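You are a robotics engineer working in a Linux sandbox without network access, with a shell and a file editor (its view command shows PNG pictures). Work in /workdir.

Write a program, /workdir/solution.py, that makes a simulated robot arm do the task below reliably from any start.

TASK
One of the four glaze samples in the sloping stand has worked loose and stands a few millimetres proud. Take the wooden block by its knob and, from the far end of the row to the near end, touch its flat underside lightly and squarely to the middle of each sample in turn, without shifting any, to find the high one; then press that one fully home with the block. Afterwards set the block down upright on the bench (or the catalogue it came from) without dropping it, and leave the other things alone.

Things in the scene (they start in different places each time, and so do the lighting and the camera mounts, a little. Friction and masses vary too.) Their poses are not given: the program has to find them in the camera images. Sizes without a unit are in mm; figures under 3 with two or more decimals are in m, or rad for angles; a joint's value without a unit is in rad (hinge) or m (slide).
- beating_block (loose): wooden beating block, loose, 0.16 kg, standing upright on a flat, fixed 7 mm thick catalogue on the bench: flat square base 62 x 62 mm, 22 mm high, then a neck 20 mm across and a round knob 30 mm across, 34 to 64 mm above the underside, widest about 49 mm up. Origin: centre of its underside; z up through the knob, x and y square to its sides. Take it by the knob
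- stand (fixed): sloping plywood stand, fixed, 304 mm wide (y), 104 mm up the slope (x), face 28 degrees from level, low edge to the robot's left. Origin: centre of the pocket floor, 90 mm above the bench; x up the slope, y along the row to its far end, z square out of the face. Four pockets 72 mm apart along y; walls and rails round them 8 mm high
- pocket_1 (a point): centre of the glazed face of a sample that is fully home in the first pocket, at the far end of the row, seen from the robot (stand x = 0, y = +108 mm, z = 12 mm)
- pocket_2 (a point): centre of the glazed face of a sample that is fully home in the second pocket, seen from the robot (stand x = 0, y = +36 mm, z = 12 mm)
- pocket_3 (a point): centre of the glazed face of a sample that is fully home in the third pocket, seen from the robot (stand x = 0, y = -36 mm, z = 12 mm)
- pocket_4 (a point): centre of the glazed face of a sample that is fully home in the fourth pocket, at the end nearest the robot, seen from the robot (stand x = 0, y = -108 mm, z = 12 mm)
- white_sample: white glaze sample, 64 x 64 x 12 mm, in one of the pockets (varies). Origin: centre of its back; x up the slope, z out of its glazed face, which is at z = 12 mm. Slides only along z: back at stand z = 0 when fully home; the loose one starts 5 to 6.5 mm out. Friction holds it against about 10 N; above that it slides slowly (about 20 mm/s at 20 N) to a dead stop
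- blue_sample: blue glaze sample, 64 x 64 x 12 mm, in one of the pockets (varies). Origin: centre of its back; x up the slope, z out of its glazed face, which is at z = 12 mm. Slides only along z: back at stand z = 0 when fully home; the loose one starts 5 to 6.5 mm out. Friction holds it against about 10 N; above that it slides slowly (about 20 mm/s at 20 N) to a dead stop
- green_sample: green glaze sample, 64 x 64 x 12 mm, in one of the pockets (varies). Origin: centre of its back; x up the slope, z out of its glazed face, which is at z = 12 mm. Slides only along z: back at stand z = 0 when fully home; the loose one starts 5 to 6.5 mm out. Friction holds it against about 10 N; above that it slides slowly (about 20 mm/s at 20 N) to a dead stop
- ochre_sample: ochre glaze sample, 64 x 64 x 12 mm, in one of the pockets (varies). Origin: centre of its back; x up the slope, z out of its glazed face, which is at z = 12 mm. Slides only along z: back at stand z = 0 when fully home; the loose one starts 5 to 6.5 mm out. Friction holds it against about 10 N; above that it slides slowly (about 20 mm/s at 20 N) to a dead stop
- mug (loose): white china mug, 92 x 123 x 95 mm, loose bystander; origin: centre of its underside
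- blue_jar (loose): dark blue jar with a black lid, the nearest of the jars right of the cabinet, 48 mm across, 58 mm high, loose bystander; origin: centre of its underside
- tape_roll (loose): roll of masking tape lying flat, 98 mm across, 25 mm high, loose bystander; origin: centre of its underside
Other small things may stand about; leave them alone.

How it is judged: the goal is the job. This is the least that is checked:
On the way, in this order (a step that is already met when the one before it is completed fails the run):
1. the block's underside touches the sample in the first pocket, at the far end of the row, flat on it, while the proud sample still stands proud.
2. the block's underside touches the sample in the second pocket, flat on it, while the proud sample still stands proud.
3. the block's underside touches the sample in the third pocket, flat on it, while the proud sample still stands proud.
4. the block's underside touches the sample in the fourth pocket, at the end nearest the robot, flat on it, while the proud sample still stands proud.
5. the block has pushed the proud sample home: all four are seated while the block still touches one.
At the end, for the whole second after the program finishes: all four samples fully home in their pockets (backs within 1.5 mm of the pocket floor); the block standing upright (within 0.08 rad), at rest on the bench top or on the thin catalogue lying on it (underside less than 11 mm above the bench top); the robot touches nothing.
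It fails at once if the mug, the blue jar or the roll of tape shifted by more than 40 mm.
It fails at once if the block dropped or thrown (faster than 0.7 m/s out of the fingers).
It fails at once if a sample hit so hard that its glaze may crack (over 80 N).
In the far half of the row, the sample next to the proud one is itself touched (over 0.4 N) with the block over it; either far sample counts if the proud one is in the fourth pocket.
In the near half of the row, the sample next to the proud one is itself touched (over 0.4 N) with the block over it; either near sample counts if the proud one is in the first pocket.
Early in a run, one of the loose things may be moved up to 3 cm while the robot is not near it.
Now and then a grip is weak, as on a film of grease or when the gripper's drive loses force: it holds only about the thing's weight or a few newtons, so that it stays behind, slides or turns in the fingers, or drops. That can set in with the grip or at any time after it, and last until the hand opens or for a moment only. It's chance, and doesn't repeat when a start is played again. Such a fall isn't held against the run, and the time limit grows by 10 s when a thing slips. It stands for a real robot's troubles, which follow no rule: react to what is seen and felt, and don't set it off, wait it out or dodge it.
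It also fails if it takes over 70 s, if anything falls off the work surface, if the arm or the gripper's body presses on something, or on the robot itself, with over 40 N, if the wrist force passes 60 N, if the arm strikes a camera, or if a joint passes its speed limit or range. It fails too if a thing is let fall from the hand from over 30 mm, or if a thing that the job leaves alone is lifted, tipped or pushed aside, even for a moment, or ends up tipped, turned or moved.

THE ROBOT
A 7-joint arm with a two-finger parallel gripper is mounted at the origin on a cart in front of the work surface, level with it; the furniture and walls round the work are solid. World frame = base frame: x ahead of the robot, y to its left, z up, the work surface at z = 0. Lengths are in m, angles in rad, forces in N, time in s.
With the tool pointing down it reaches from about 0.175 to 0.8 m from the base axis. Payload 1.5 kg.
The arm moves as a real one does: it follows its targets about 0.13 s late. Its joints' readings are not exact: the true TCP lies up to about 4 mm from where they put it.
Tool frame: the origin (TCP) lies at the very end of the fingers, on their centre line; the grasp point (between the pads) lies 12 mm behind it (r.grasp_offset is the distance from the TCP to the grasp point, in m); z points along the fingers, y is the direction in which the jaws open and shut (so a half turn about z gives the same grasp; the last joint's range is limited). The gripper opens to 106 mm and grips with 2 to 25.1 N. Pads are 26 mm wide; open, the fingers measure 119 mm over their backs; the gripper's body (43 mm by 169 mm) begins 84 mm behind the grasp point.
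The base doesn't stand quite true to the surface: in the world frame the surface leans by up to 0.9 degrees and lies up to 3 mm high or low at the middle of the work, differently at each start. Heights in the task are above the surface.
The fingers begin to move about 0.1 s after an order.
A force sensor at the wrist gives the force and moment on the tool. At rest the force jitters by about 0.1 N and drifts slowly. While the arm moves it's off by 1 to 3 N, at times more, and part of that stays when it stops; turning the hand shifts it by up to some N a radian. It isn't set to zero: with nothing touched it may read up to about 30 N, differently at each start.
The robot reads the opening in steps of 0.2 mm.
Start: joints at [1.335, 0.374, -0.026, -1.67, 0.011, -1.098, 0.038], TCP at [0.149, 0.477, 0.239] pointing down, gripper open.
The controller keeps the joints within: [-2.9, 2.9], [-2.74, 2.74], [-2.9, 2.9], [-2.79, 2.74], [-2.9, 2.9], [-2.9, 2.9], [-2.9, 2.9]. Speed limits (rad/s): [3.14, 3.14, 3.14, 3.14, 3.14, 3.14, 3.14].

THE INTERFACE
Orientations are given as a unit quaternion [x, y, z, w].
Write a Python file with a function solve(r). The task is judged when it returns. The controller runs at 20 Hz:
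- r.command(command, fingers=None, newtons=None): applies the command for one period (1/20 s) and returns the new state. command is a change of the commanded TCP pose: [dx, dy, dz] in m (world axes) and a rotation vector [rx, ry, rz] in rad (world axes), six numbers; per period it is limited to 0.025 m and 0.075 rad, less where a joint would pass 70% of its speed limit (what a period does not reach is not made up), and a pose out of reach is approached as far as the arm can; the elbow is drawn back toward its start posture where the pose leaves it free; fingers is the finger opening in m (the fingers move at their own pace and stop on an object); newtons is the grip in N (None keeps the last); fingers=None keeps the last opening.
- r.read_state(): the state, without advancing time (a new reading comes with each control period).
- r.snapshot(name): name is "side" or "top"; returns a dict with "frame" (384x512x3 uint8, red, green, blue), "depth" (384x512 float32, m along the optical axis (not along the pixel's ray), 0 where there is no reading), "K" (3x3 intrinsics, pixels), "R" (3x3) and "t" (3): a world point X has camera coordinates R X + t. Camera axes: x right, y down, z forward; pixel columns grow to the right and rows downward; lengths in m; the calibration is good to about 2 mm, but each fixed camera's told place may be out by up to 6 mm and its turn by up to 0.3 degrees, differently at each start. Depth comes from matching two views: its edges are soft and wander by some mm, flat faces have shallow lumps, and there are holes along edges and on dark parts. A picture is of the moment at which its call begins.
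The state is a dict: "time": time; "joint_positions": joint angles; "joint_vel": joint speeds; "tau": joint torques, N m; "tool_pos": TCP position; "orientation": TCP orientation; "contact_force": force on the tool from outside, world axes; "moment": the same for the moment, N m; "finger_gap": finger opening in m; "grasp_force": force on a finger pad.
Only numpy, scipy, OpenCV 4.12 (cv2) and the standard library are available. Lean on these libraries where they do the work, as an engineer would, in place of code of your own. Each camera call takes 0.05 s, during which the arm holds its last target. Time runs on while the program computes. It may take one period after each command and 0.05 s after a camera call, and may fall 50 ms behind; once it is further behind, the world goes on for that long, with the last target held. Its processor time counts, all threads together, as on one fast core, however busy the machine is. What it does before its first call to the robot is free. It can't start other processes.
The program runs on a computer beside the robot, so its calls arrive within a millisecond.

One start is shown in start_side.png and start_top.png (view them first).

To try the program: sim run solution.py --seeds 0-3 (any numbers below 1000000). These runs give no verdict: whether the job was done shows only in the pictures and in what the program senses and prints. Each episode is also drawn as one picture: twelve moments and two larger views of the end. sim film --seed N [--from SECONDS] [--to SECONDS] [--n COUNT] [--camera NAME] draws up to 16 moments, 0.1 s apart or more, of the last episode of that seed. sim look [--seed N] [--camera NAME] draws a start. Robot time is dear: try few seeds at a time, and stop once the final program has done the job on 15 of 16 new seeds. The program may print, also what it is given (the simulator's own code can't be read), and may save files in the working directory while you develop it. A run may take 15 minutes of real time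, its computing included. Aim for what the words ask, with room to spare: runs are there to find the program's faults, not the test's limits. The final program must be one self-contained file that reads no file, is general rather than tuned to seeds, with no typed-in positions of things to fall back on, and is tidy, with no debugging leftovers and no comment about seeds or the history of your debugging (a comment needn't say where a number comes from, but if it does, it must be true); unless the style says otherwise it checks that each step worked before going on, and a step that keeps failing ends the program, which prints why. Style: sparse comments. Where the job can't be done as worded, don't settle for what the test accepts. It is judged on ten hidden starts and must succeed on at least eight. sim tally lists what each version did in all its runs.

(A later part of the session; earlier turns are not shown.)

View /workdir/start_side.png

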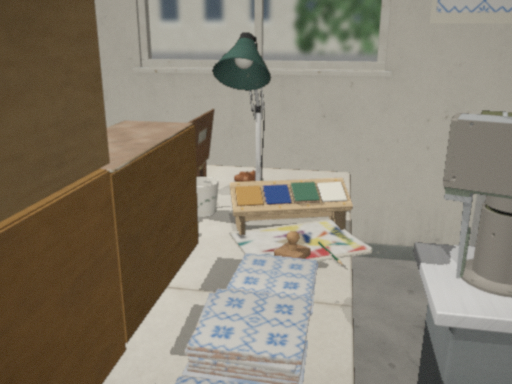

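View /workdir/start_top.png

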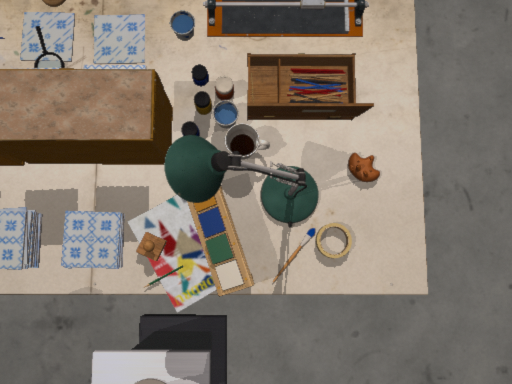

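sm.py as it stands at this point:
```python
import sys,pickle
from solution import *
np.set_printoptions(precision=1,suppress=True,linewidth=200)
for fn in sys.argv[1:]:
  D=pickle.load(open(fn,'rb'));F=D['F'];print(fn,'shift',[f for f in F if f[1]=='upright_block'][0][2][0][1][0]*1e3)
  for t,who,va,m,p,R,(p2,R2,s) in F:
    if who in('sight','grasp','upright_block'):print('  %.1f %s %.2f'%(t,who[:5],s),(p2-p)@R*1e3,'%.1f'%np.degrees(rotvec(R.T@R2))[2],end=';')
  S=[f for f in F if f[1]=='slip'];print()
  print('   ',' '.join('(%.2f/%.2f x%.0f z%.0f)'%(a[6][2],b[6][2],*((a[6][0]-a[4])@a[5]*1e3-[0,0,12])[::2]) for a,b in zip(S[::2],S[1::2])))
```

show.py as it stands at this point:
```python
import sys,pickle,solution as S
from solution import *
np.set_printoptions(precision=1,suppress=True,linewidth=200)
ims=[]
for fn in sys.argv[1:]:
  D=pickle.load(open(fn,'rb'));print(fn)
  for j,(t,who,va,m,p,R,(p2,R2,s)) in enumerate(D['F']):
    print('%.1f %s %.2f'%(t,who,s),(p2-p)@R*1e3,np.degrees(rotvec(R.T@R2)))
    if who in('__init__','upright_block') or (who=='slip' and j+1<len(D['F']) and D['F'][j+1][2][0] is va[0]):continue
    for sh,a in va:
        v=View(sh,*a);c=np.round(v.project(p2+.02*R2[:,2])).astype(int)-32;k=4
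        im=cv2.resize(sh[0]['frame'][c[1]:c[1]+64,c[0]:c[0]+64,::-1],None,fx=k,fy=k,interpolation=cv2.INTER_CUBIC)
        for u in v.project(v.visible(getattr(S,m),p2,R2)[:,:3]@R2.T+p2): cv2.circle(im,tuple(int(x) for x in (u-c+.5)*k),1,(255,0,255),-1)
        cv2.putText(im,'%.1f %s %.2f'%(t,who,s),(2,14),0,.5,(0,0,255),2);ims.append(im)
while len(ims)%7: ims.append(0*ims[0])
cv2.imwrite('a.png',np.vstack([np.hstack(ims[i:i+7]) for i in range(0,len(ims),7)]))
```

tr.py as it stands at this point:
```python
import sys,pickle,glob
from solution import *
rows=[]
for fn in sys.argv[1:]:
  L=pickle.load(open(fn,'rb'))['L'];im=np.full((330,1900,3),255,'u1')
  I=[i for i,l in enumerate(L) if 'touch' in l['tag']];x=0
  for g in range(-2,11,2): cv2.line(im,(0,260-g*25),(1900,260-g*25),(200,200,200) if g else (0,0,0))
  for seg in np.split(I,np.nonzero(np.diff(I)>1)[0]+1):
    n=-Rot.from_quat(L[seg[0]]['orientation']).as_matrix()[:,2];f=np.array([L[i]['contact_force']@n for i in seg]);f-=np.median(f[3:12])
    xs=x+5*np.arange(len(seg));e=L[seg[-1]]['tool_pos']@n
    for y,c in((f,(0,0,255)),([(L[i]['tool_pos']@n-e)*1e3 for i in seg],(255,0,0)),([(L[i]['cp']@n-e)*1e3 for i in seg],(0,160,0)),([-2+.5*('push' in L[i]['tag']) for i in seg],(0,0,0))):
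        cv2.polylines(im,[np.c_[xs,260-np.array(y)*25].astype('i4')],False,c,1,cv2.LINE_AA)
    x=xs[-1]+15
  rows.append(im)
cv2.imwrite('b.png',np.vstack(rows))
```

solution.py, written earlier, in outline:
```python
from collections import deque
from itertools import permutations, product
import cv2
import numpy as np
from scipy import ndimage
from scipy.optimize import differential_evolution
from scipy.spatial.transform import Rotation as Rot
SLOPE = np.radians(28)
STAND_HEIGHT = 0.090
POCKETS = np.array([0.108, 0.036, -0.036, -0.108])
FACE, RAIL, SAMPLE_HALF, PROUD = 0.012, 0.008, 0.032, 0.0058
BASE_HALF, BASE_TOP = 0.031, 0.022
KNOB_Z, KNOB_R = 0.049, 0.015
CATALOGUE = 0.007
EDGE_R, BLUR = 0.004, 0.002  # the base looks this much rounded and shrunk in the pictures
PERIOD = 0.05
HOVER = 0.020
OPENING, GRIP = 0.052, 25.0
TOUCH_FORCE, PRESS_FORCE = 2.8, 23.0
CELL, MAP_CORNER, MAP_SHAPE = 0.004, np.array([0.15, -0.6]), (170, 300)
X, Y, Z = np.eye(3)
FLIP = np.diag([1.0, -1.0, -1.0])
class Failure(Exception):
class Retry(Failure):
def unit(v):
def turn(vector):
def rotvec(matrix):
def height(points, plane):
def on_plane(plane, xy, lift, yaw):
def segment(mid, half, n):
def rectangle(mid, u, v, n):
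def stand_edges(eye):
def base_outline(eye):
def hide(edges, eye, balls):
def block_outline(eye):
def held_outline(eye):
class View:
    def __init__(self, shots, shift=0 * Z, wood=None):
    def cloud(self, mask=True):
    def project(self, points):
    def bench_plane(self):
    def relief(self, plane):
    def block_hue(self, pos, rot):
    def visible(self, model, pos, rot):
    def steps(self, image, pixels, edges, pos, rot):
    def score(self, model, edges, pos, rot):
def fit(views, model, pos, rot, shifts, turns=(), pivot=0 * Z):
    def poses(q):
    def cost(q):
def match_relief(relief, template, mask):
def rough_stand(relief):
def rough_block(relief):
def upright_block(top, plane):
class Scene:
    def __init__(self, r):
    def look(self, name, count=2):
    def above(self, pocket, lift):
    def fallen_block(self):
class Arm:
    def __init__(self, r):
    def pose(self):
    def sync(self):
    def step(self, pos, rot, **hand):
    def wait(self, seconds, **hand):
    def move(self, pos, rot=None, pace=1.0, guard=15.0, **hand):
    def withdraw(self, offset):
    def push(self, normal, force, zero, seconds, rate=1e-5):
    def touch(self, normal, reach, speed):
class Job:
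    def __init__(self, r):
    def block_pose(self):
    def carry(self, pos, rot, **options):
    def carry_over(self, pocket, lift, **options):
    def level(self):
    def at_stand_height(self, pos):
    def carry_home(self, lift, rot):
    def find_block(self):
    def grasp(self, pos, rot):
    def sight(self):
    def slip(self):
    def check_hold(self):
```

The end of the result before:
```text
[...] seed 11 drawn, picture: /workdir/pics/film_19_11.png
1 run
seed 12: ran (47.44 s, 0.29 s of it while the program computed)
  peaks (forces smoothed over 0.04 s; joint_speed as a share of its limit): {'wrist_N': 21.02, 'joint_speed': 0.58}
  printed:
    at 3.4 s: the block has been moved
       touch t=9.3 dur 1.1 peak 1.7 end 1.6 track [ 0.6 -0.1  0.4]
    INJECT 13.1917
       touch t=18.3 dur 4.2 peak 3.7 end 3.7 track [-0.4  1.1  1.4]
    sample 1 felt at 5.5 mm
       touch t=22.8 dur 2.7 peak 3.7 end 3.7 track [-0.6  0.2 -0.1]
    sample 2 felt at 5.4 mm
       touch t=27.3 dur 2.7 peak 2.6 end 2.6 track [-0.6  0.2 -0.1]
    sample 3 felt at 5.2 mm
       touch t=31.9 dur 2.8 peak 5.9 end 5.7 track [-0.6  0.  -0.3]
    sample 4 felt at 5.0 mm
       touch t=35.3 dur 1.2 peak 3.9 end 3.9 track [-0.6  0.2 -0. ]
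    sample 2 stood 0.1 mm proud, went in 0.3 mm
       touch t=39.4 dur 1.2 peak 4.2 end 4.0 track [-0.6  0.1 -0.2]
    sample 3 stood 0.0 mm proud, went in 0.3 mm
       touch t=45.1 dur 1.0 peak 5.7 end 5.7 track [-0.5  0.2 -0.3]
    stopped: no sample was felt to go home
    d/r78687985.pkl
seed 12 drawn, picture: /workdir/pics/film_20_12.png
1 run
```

```bash
cd /workdir; python3 sm.py d/r*; python3 show.py d/r77587116.pkl d/r78687985.pkl d/r76372068.pkl >/dev/null; python3 tr.py d/r*; sim film --seed 12 --from 12.8 --to 18 --n 12
```

View /workdir/a.png

View /workdir/b.png

View /workdir/pics/film_19_11.png

```text
d/r76372068.pkl shift [-1.5  2.7 -3.5]
  2.6 uprig 0.82 [1.5 2.2 0. ] 3.5;  3.5 grasp 0.57 [-1.8 -8.9 -0.1] 0.0;  8.4 sight 0.70 [-1.  -1.4  4.4] -0.8;  48.8 uprig 0.81 [1.  9.8 0.1] 6.7;
    (0.62/0.64 x-3 z-4) (0.66/0.68 x-3 z-4) (0.63/0.64 x-2 z-13) (0.63/0.64 x-2 z-13) (0.61/0.62 x-1 z-5) (0.61/0.62 x-1 z-6) (0.62/0.63 x-0 z-6) (0.68/0.69 x1 z-5) (0.66/0.66 x1 z-5) (0.64/0.68 x-0 z-2)
d/r77587116.pkl shift [0.1 3.8 1.5]
  2.6 uprig 0.80 [-4.7  2.1 -0.1] 7.4;  3.5 grasp 0.43 [-2.8 -8.5  0. ] 0.0;  9.0 sight 0.61 [0.4 4.5 2.4] -0.5;  41.4 uprig 0.79 [-0.9 -1.5  0. ] -2.9;  42.3 grasp 0.42 [-1.  -6.9  0. ] 0.0;  48.0 sight 0.62 [ 1.8  5.1 -4. ] -12.4;
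    (0.40/0.47 x-6 z-25) (0.39/0.50 x-4 z-3) (0.38/0.50 x-4 z-3) (0.37/0.49 x-5 z-6) (0.38/0.50 x-5 z-4) (0.39/0.50 x-5 z-4) (0.46/0.63 x-3 z-4) (0.35/0.42 x-1 z1) (0.52/0.56 x1 z-3) (0.55/0.58 x-1 z-4) (0.49/0.53 x1 z5) (0.49/0.52 x1 z5) (0.49/0.52 x3 z4) (0.52/0.57 x4 z5) (0.51/0.53 x1 z4) (0.48/0.51 x1 z7)
d/r78123353.pkl shift [8.1 1.8 3.6]
  2.5 uprig 0.81 [-1.1 -1.9 -0. ] 17.7;  3.5 grasp 0.62 [-1.8 -4.9 -0. ] 0.0;  9.5 sight 0.74 [ 0.2 -0.   1.1] 0.6;  36.8 uprig 0.79 [-0.8 -2.5 -0. ] -27.8;
    (0.67/0.70 x-2 z-0) (0.65/0.68 x-2 z-0) (0.64/0.71 x-0 z-0) (0.64/0.65 x-0 z1) (0.59/0.60 x1 z-1) (0.64/0.68 x-2 z-0)
d/r78687985.pkl shift [ 1.1 -0.1  6.2]
  2.5 uprig 0.82 [ 1.   0.9 -0. ] 21.5;  3.5 grasp 0.52 [-19.2  10.7   0.3] 0.0;  5.7 uprig 0.81 [-0.3 -2.6 -0. ] 22.6;  6.6 grasp 0.48 [-4.5 -5.   0. ] 0.0;  11.3 sight 0.72 [-0.8  2.5  1.8] 3.2;
    (0.68/0.69 x-2 z-1) (0.67/0.69 x0 z-6) (0.58/0.61 x0 z-3) (0.61/0.63 x1 z-5) (0.72/0.73 x1 z-4) (0.58/0.59 x-0 z-5) (0.61/0.63 x1 z-5) (0.71/0.73 x0 z-4)
picture: /workdir/pics/part_0_12.png
numpy/_core/fromnumeric.py:3860: RuntimeWarning: Mean of empty slice.
  return _methods._mean(a, axis=axis, dtype=dtype,
numpy/_core/_methods.py:144: RuntimeWarning: invalid value encountered in scalar divide
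  ret = ret.dtype.type(ret / rcount)
/workdir/tr.py:12: RuntimeWarning: invalid value encountered in cast
  cv2.polylines(im,[np.c_[xs,260-np.array(y)*25].astype('i4')],False,c,1,cv2.LINE_AA)
```

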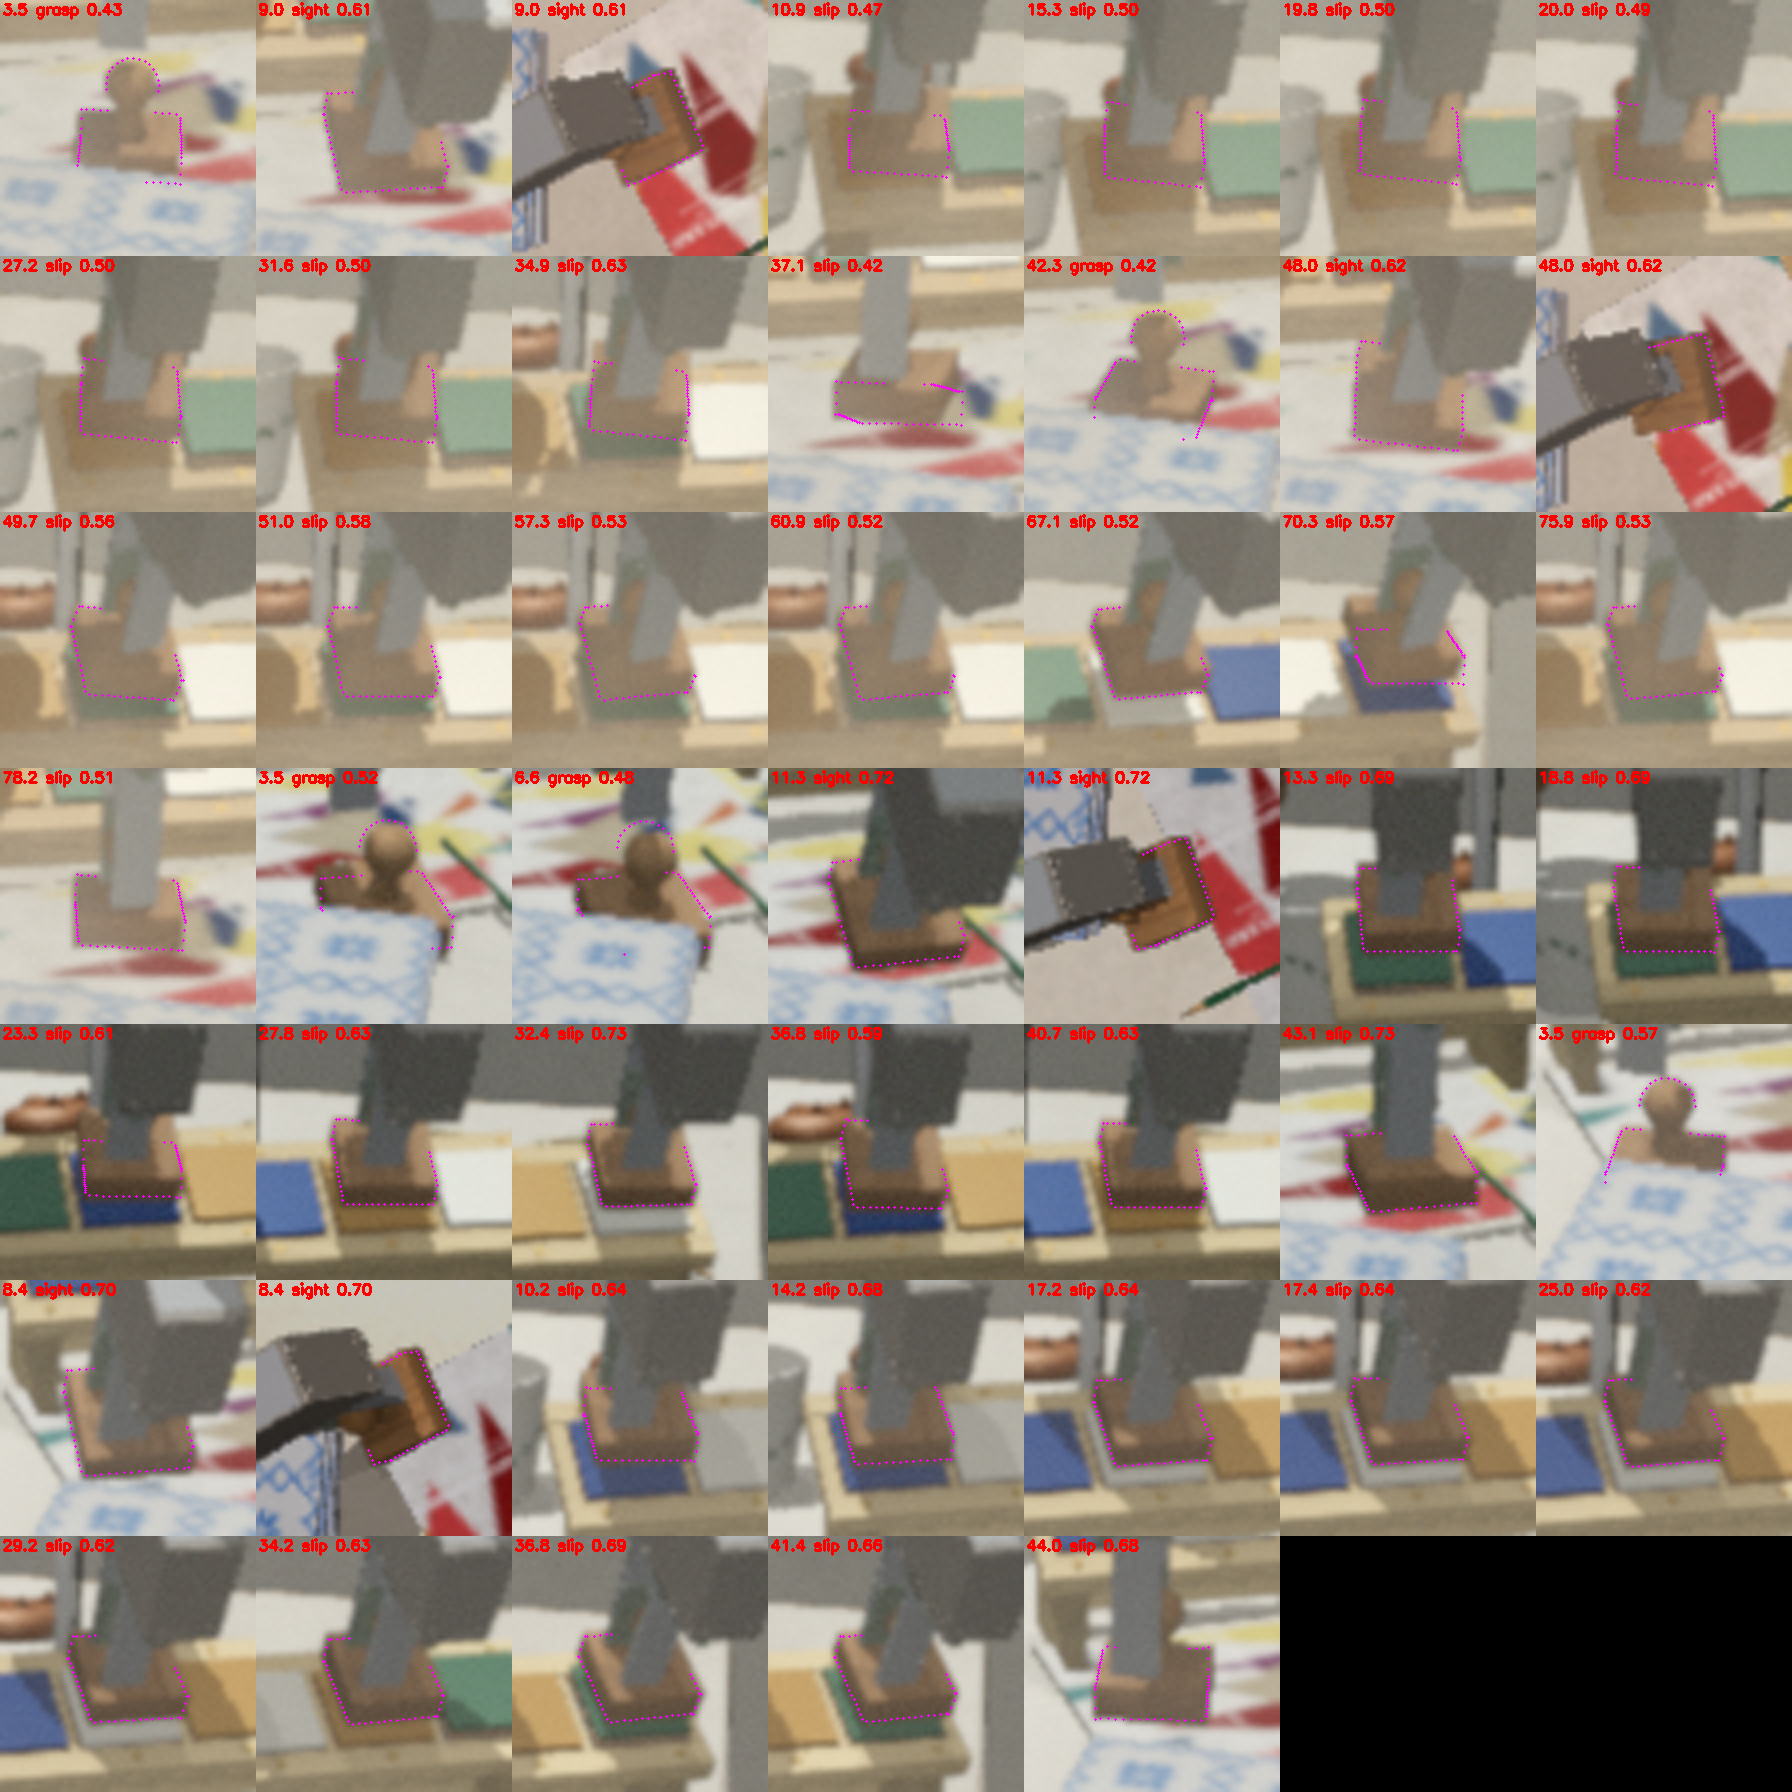

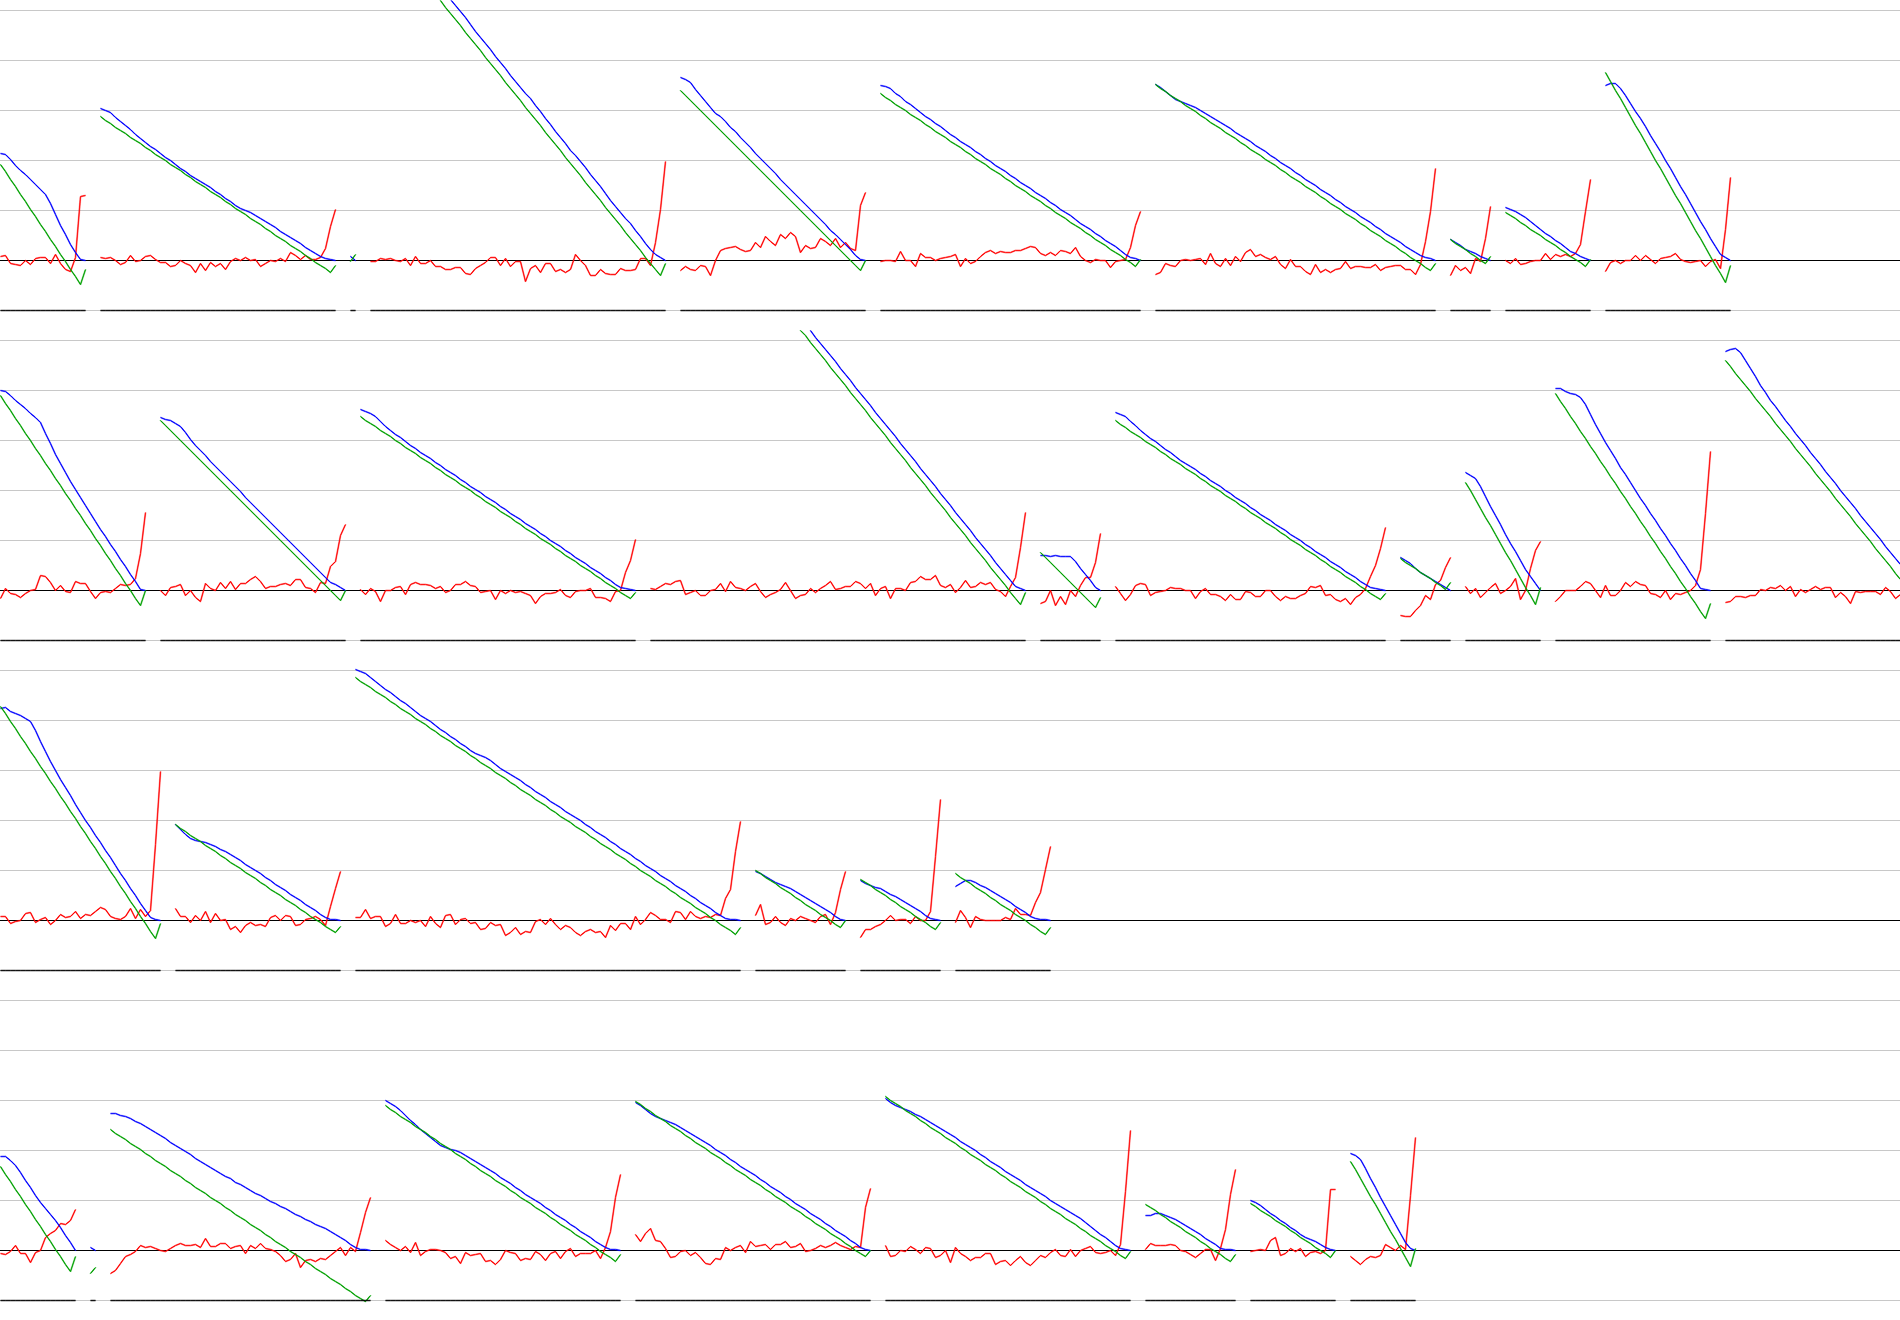

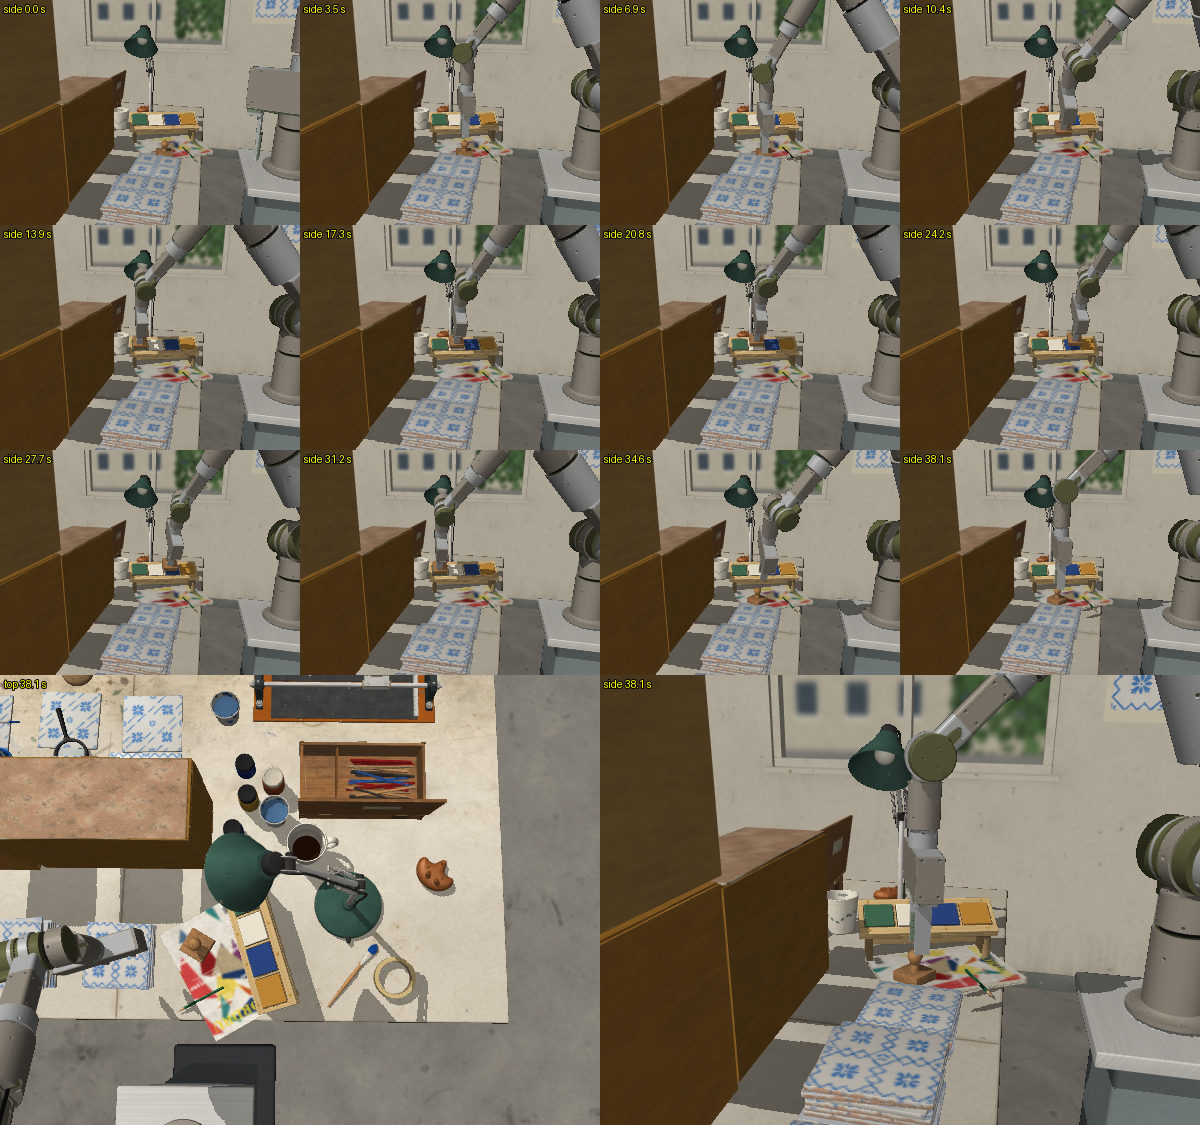

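```bash
cd /workdir; python3 - <<'E'
import pickle
from solution import *
np.set_printoptions(precision=1,suppress=True,linewidth=200)
for fn,a,b in(('d/r77587116.pkl',43,51),('d/r78687985.pkl',7.5,10)):
  L=[l for l in pickle.load(open(fn,'rb'))['L'] if a<l['time']<b]
  for l in L[::3]:print('%.2f'%l['time'],l['tool_pos']*1e3,l['contact_force']-L[0]['contact_force'],(l['moment']-L[0]['moment'])*1e3,'%.1f %.1f'%(l['grasp_force'],l['finger_gap']*1e3))
E
```

```text
43.04 [453.7   2.9  49.5] [0. 0. 0.] [0. 0. 0.] 0.0 51.9
43.19 [453.5   2.9  41.9] [-0.2  0.2 -1.2] [14.   0.   2.6] 0.0 51.9
43.34 [453.9   3.   40.8] [-0.3 -0.4 -0.5] [13.   2.8  2.8] 0.0 51.9
43.49 [453.7   2.8  40.6] [-0.1  0.7 -1.4] [ 99.3 -28.   -1.4] 4.3 29.0
43.64 [453.8   2.9  40.6] [-0.7 -0.6  1. ] [-0.6 42.4 -1.4] 4.0 28.9
43.79 [453.5   3.1  40.2] [-0.2 -0.3 -0.7] [21.2 13.   8.6] 0.0 34.8
43.94 [453.5   3.   40.2] [ 0.  -0.3 -0.9] [14.   5.6  5.4] 0.0 35.9
44.09 [453.7   3.   40. ] [-0.3 -0.4 -0.5] [9.8 3.9 2.5] 0.0 35.9
44.24 [454.    2.9  39.6] [-0.3 -0.5 -0.1] [17.4 -7.8 10. ] 0.0 35.9
44.39 [453.8   2.9  38.4] [-0.6 -0.4 -0.7] [23.6 -5.9 -9.1] 0.0 35.9
44.54 [453.7   2.9  37.4] [-0.4 -0.2 -0.7] [ 22.  -10.2   1. ] 0.0 35.9
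44.69 [453.7   2.9  36.4] [-0.1  0.  -0.3] [  7.8  -5.7 -14.5] 0.0 35.9
44.84 [453.7   2.9  35.5] [ 0.1 -0.2 -0.3] [13.7  5.2  4.2] 0.0 35.9
44.99 [453.7   2.9  34.6] [-0.1 -0.2 -0.7] [13.9 -4.6 -5. ] 0.0 35.9
45.14 [453.7   2.9  33.7] [ 0.1  0.4 -0.6] [12.6 -9.6 -8.2] 0.0 35.9
45.29 [453.6   3.   32.8] [-0.2  0.1 -0.5] [  5.8  -2.1 -10.7] 0.0 35.9
45.44 [453.6   2.9  32.2] [-0.7  0.3  2.6] [ 35.3 106.2  -7.6] 1.5 35.9
45.59 [453.7   2.9  32.2] [-1.2  0.6  5.5] [ 53.2 253.9 -14.5] 2.8 35.9
45.74 [453.7   2.9  32.2] [-1.3  0.5  5.7] [ 72.5 276.5 -22.7] 3.0 35.9
45.89 [453.6   2.9  32.1] [-1.5  0.5  6.2] [ 80.  296.3 -18.9] 3.2 35.9
46.04 [454.2   2.4  32.2] [-0.7  0.6  4.6] [40.2 56.6  4.9] 25.5 27.1
46.19 [454.3   2.5  32.2] [-0.3 -0.7  2.8] [-115.2   -8.3    2. ] 8.7 27.8
46.34 [451.3   3.1  37.5] [-0.1 -0.4 -1.7] [32.6 -5.8 -1. ] 9.4 27.6
46.49 [453.1   2.9  51. ] [-0.1 -0.1 -1.3] [ 16.9 -24.6 -14.7] 9.3 27.6
46.64 [453.8   2.5  56.7] [-0.1 -0.1 -1.8] [ 30.5 -10.7 -11.6] 9.3 27.6
46.79 [455.2   1.6  59.2] [ 0.9 -0.9 -1.8] [  5.9 -36.9  14.1] 9.3 27.6
46.94 [454.9   3.2  62.1] [ 0.1 -0.5 -2.6] [42. -9. 64.] 9.3 27.6
47.09 [454.8   5.6  65.8] [-0.4 -1.2 -1.8] [106.2  -8.1 117.5] 9.3 27.6
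47.24 [454.7   8.1  69.5] [-1.5 -0.2 -2.1] [138.4  16.9 158.5] 9.3 27.6
47.39 [454.5  10.5  72.3] [-1.3  0.1 -3. ] [179.1  37.5 204.5] 9.3 27.6
47.54 [454.4  11.8  73.6] [-0.7 -0.7 -2.7] [234.6  57.6 234.2] 9.3 27.6
47.69 [454.2   8.4  75. ] [-1.1 -1.4 -2.2] [168.3  61.  217.1] 9.3 27.6
48.04 [453.6   7.1  74.9] [-1.1 -0.9 -2.9] [198.4  47.2 216.5] 9.3 27.6
48.19 [452.1   6.4  78. ] [-0.9 -1.3 -3.1] [188.3  82.9 221.2] 9.3 27.6
48.34 [451.5   6.3  93.7] [ 0.1 -1.7 -2.9] [182.1  40.1 285.4] 9.3 27.6
48.49 [451.8   6.4 114. ] [-1.2 -0.8 -2.2] [147.7 -28.1 346.9] 9.3 27.6
48.64 [452.1   6.3 128.7] [-0.7 -2.  -2.3] [120.  -47.  397.9] 9.3 27.6
48.79 [453.8   3.5 131.3] [-0.8 -0.8 -3.9] [232.1 -19.8 426.3] 9.3 27.6
48.94 [459.4 -13.7 133.2] [-1.6 -0.1 -2.5] [167.3 -16.2 436.3] 24.8 27.3
49.09 [467.3 -41.8 136.5] [-0.6 -0.7 -1. ] [129.2 -38.5 417. ] 24.8 27.3
49.24 [476.1 -73.8 140.6] [-1.1 -1.8 -2.7] [ 95.4 -52.9 400.2] 24.8 27.3
49.39 [ 483.8 -100.9  143.8] [-0.6 -2.5 -2.3] [ 80.6 -58.3 407.1] 24.8 27.3
49.54 [ 488.4 -117.5  145.8] [-1.2 -2.6 -1.8] [ 60.1 -59.3 390.3] 24.8 27.3
49.74 [ 491.2 -118.2  146.3] [-1.1 -1.6 -2.3] [151.1 -48.1 425.1] 24.8 27.3
49.89 [ 492.4 -117.7  145.7] [-1.2 -1.  -2. ] [137.8 -61.7 424.5] 24.8 27.3
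50.04 [ 493.6 -120.1  141. ] [-1.4 -1.3 -2. ] [125.  -40.9 412.3] 24.8 27.3
50.19 [ 496.5 -122.   136.1] [-1.5  1.7  1.9] [ 169.1 -139.4  462.6] 24.9 27.3
50.34 [ 497.  -122.5  134.3] [-2.6  4.8  5.6] [ 287.9 -118.   502.2] 25.0 27.3
50.49 [ 491.9 -123.9  136.3] [-2.1 -1.2 -2.6] [120.6   5.9 381.1] 25.0 27.3
50.64 [ 491.8 -121.2  141. ] [-0.9 -1.1 -2.4] [144.2 -47.3 423.6] 25.0 27.3
50.79 [ 491.8 -120.9  141.6] [-0.8 -1.6 -2.8] [151.4 -44.5 421.9] 25.0 27.3
50.94 [ 491.9 -120.5  142.2] [-1.2 -1.4 -2.9] [156.7 -52.5 422. ] 25.0 27.3
7.54 [409.4  29.4  32.1] [0. 0. 0.] [0. 0. 0.] 0.0 51.9
7.69 [409.8  29.6  30.9] [-0.4 -0.3  0.5] [-26.4  16.6  -5.2] 0.1 51.9
7.84 [409.7  29.7  30.8] [-0.3 -0.1  0. ] [67.3 41.8  0.9] 5.7 28.3
7.99 [409.6  29.6  30.8] [-0.1  0.5  1.3] [140.5 -11.9 -11.5] 3.7 28.3
8.14 [409.   29.1  30.5] [-0.5 -0.4 -0. ] [ 3.5 25.1 -7.6] 0.1 34.1
8.29 [409.   29.3  30.5] [-0.5  0.1  0.1] [ 2.9 28.  -1.5] 0.1 35.4
8.44 [409.   29.4  30.1] [-0.6  0.5  0.4] [50.1 47.6 -4.5] 0.2 35.4
8.59 [409.4  29.4  29.3] [-0.4  0.3 -0.3] [-3.6 27.3 -6.1] 0.1 35.4
8.74 [409.6  29.4  28.4] [-0.3  0.6  0.7] [-55.   12.5  -8.2] 0.3 35.4
8.89 [410.   29.1  27.6] [-0.8 -0.2  1.3] [-94.6 -44.6  14.1] 0.4 35.4
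9.04 [410.1  29.2  26.8] [-0.3 -0.1  1.9] [-129.3  -52.7    2.9] 0.6 35.4
9.19 [409.9  29.4  26.7] [-0.2 -0.3  1.9] [-126.7  -46.4   -4.9] 0.6 35.4
9.34 [409.9  29.4  26.8] [-0.2 -0.1  1.8] [-81.  -13.9  -0.1] 0.5 35.4
9.49 [409.8  29.6  26.8] [-0.4  0.7  1.2] [ 90.9  16.  -10.8] 0.2 30.4
9.64 [409.7  29.8  26.7] [-0.3  0.4  1.8] [78.7 31.2 -2.7] 25.0 27.1
9.79 [408.7  29.5  27. ] [ 0.2  0.6 -1.9] [ 17.3 -14.9   7.1] 25.0 27.1
9.94 [408.8  29.4  37.2] [-0.4  0.2 -0.9] [-11.5 -35.3  11.2] 25.0 27.1
```

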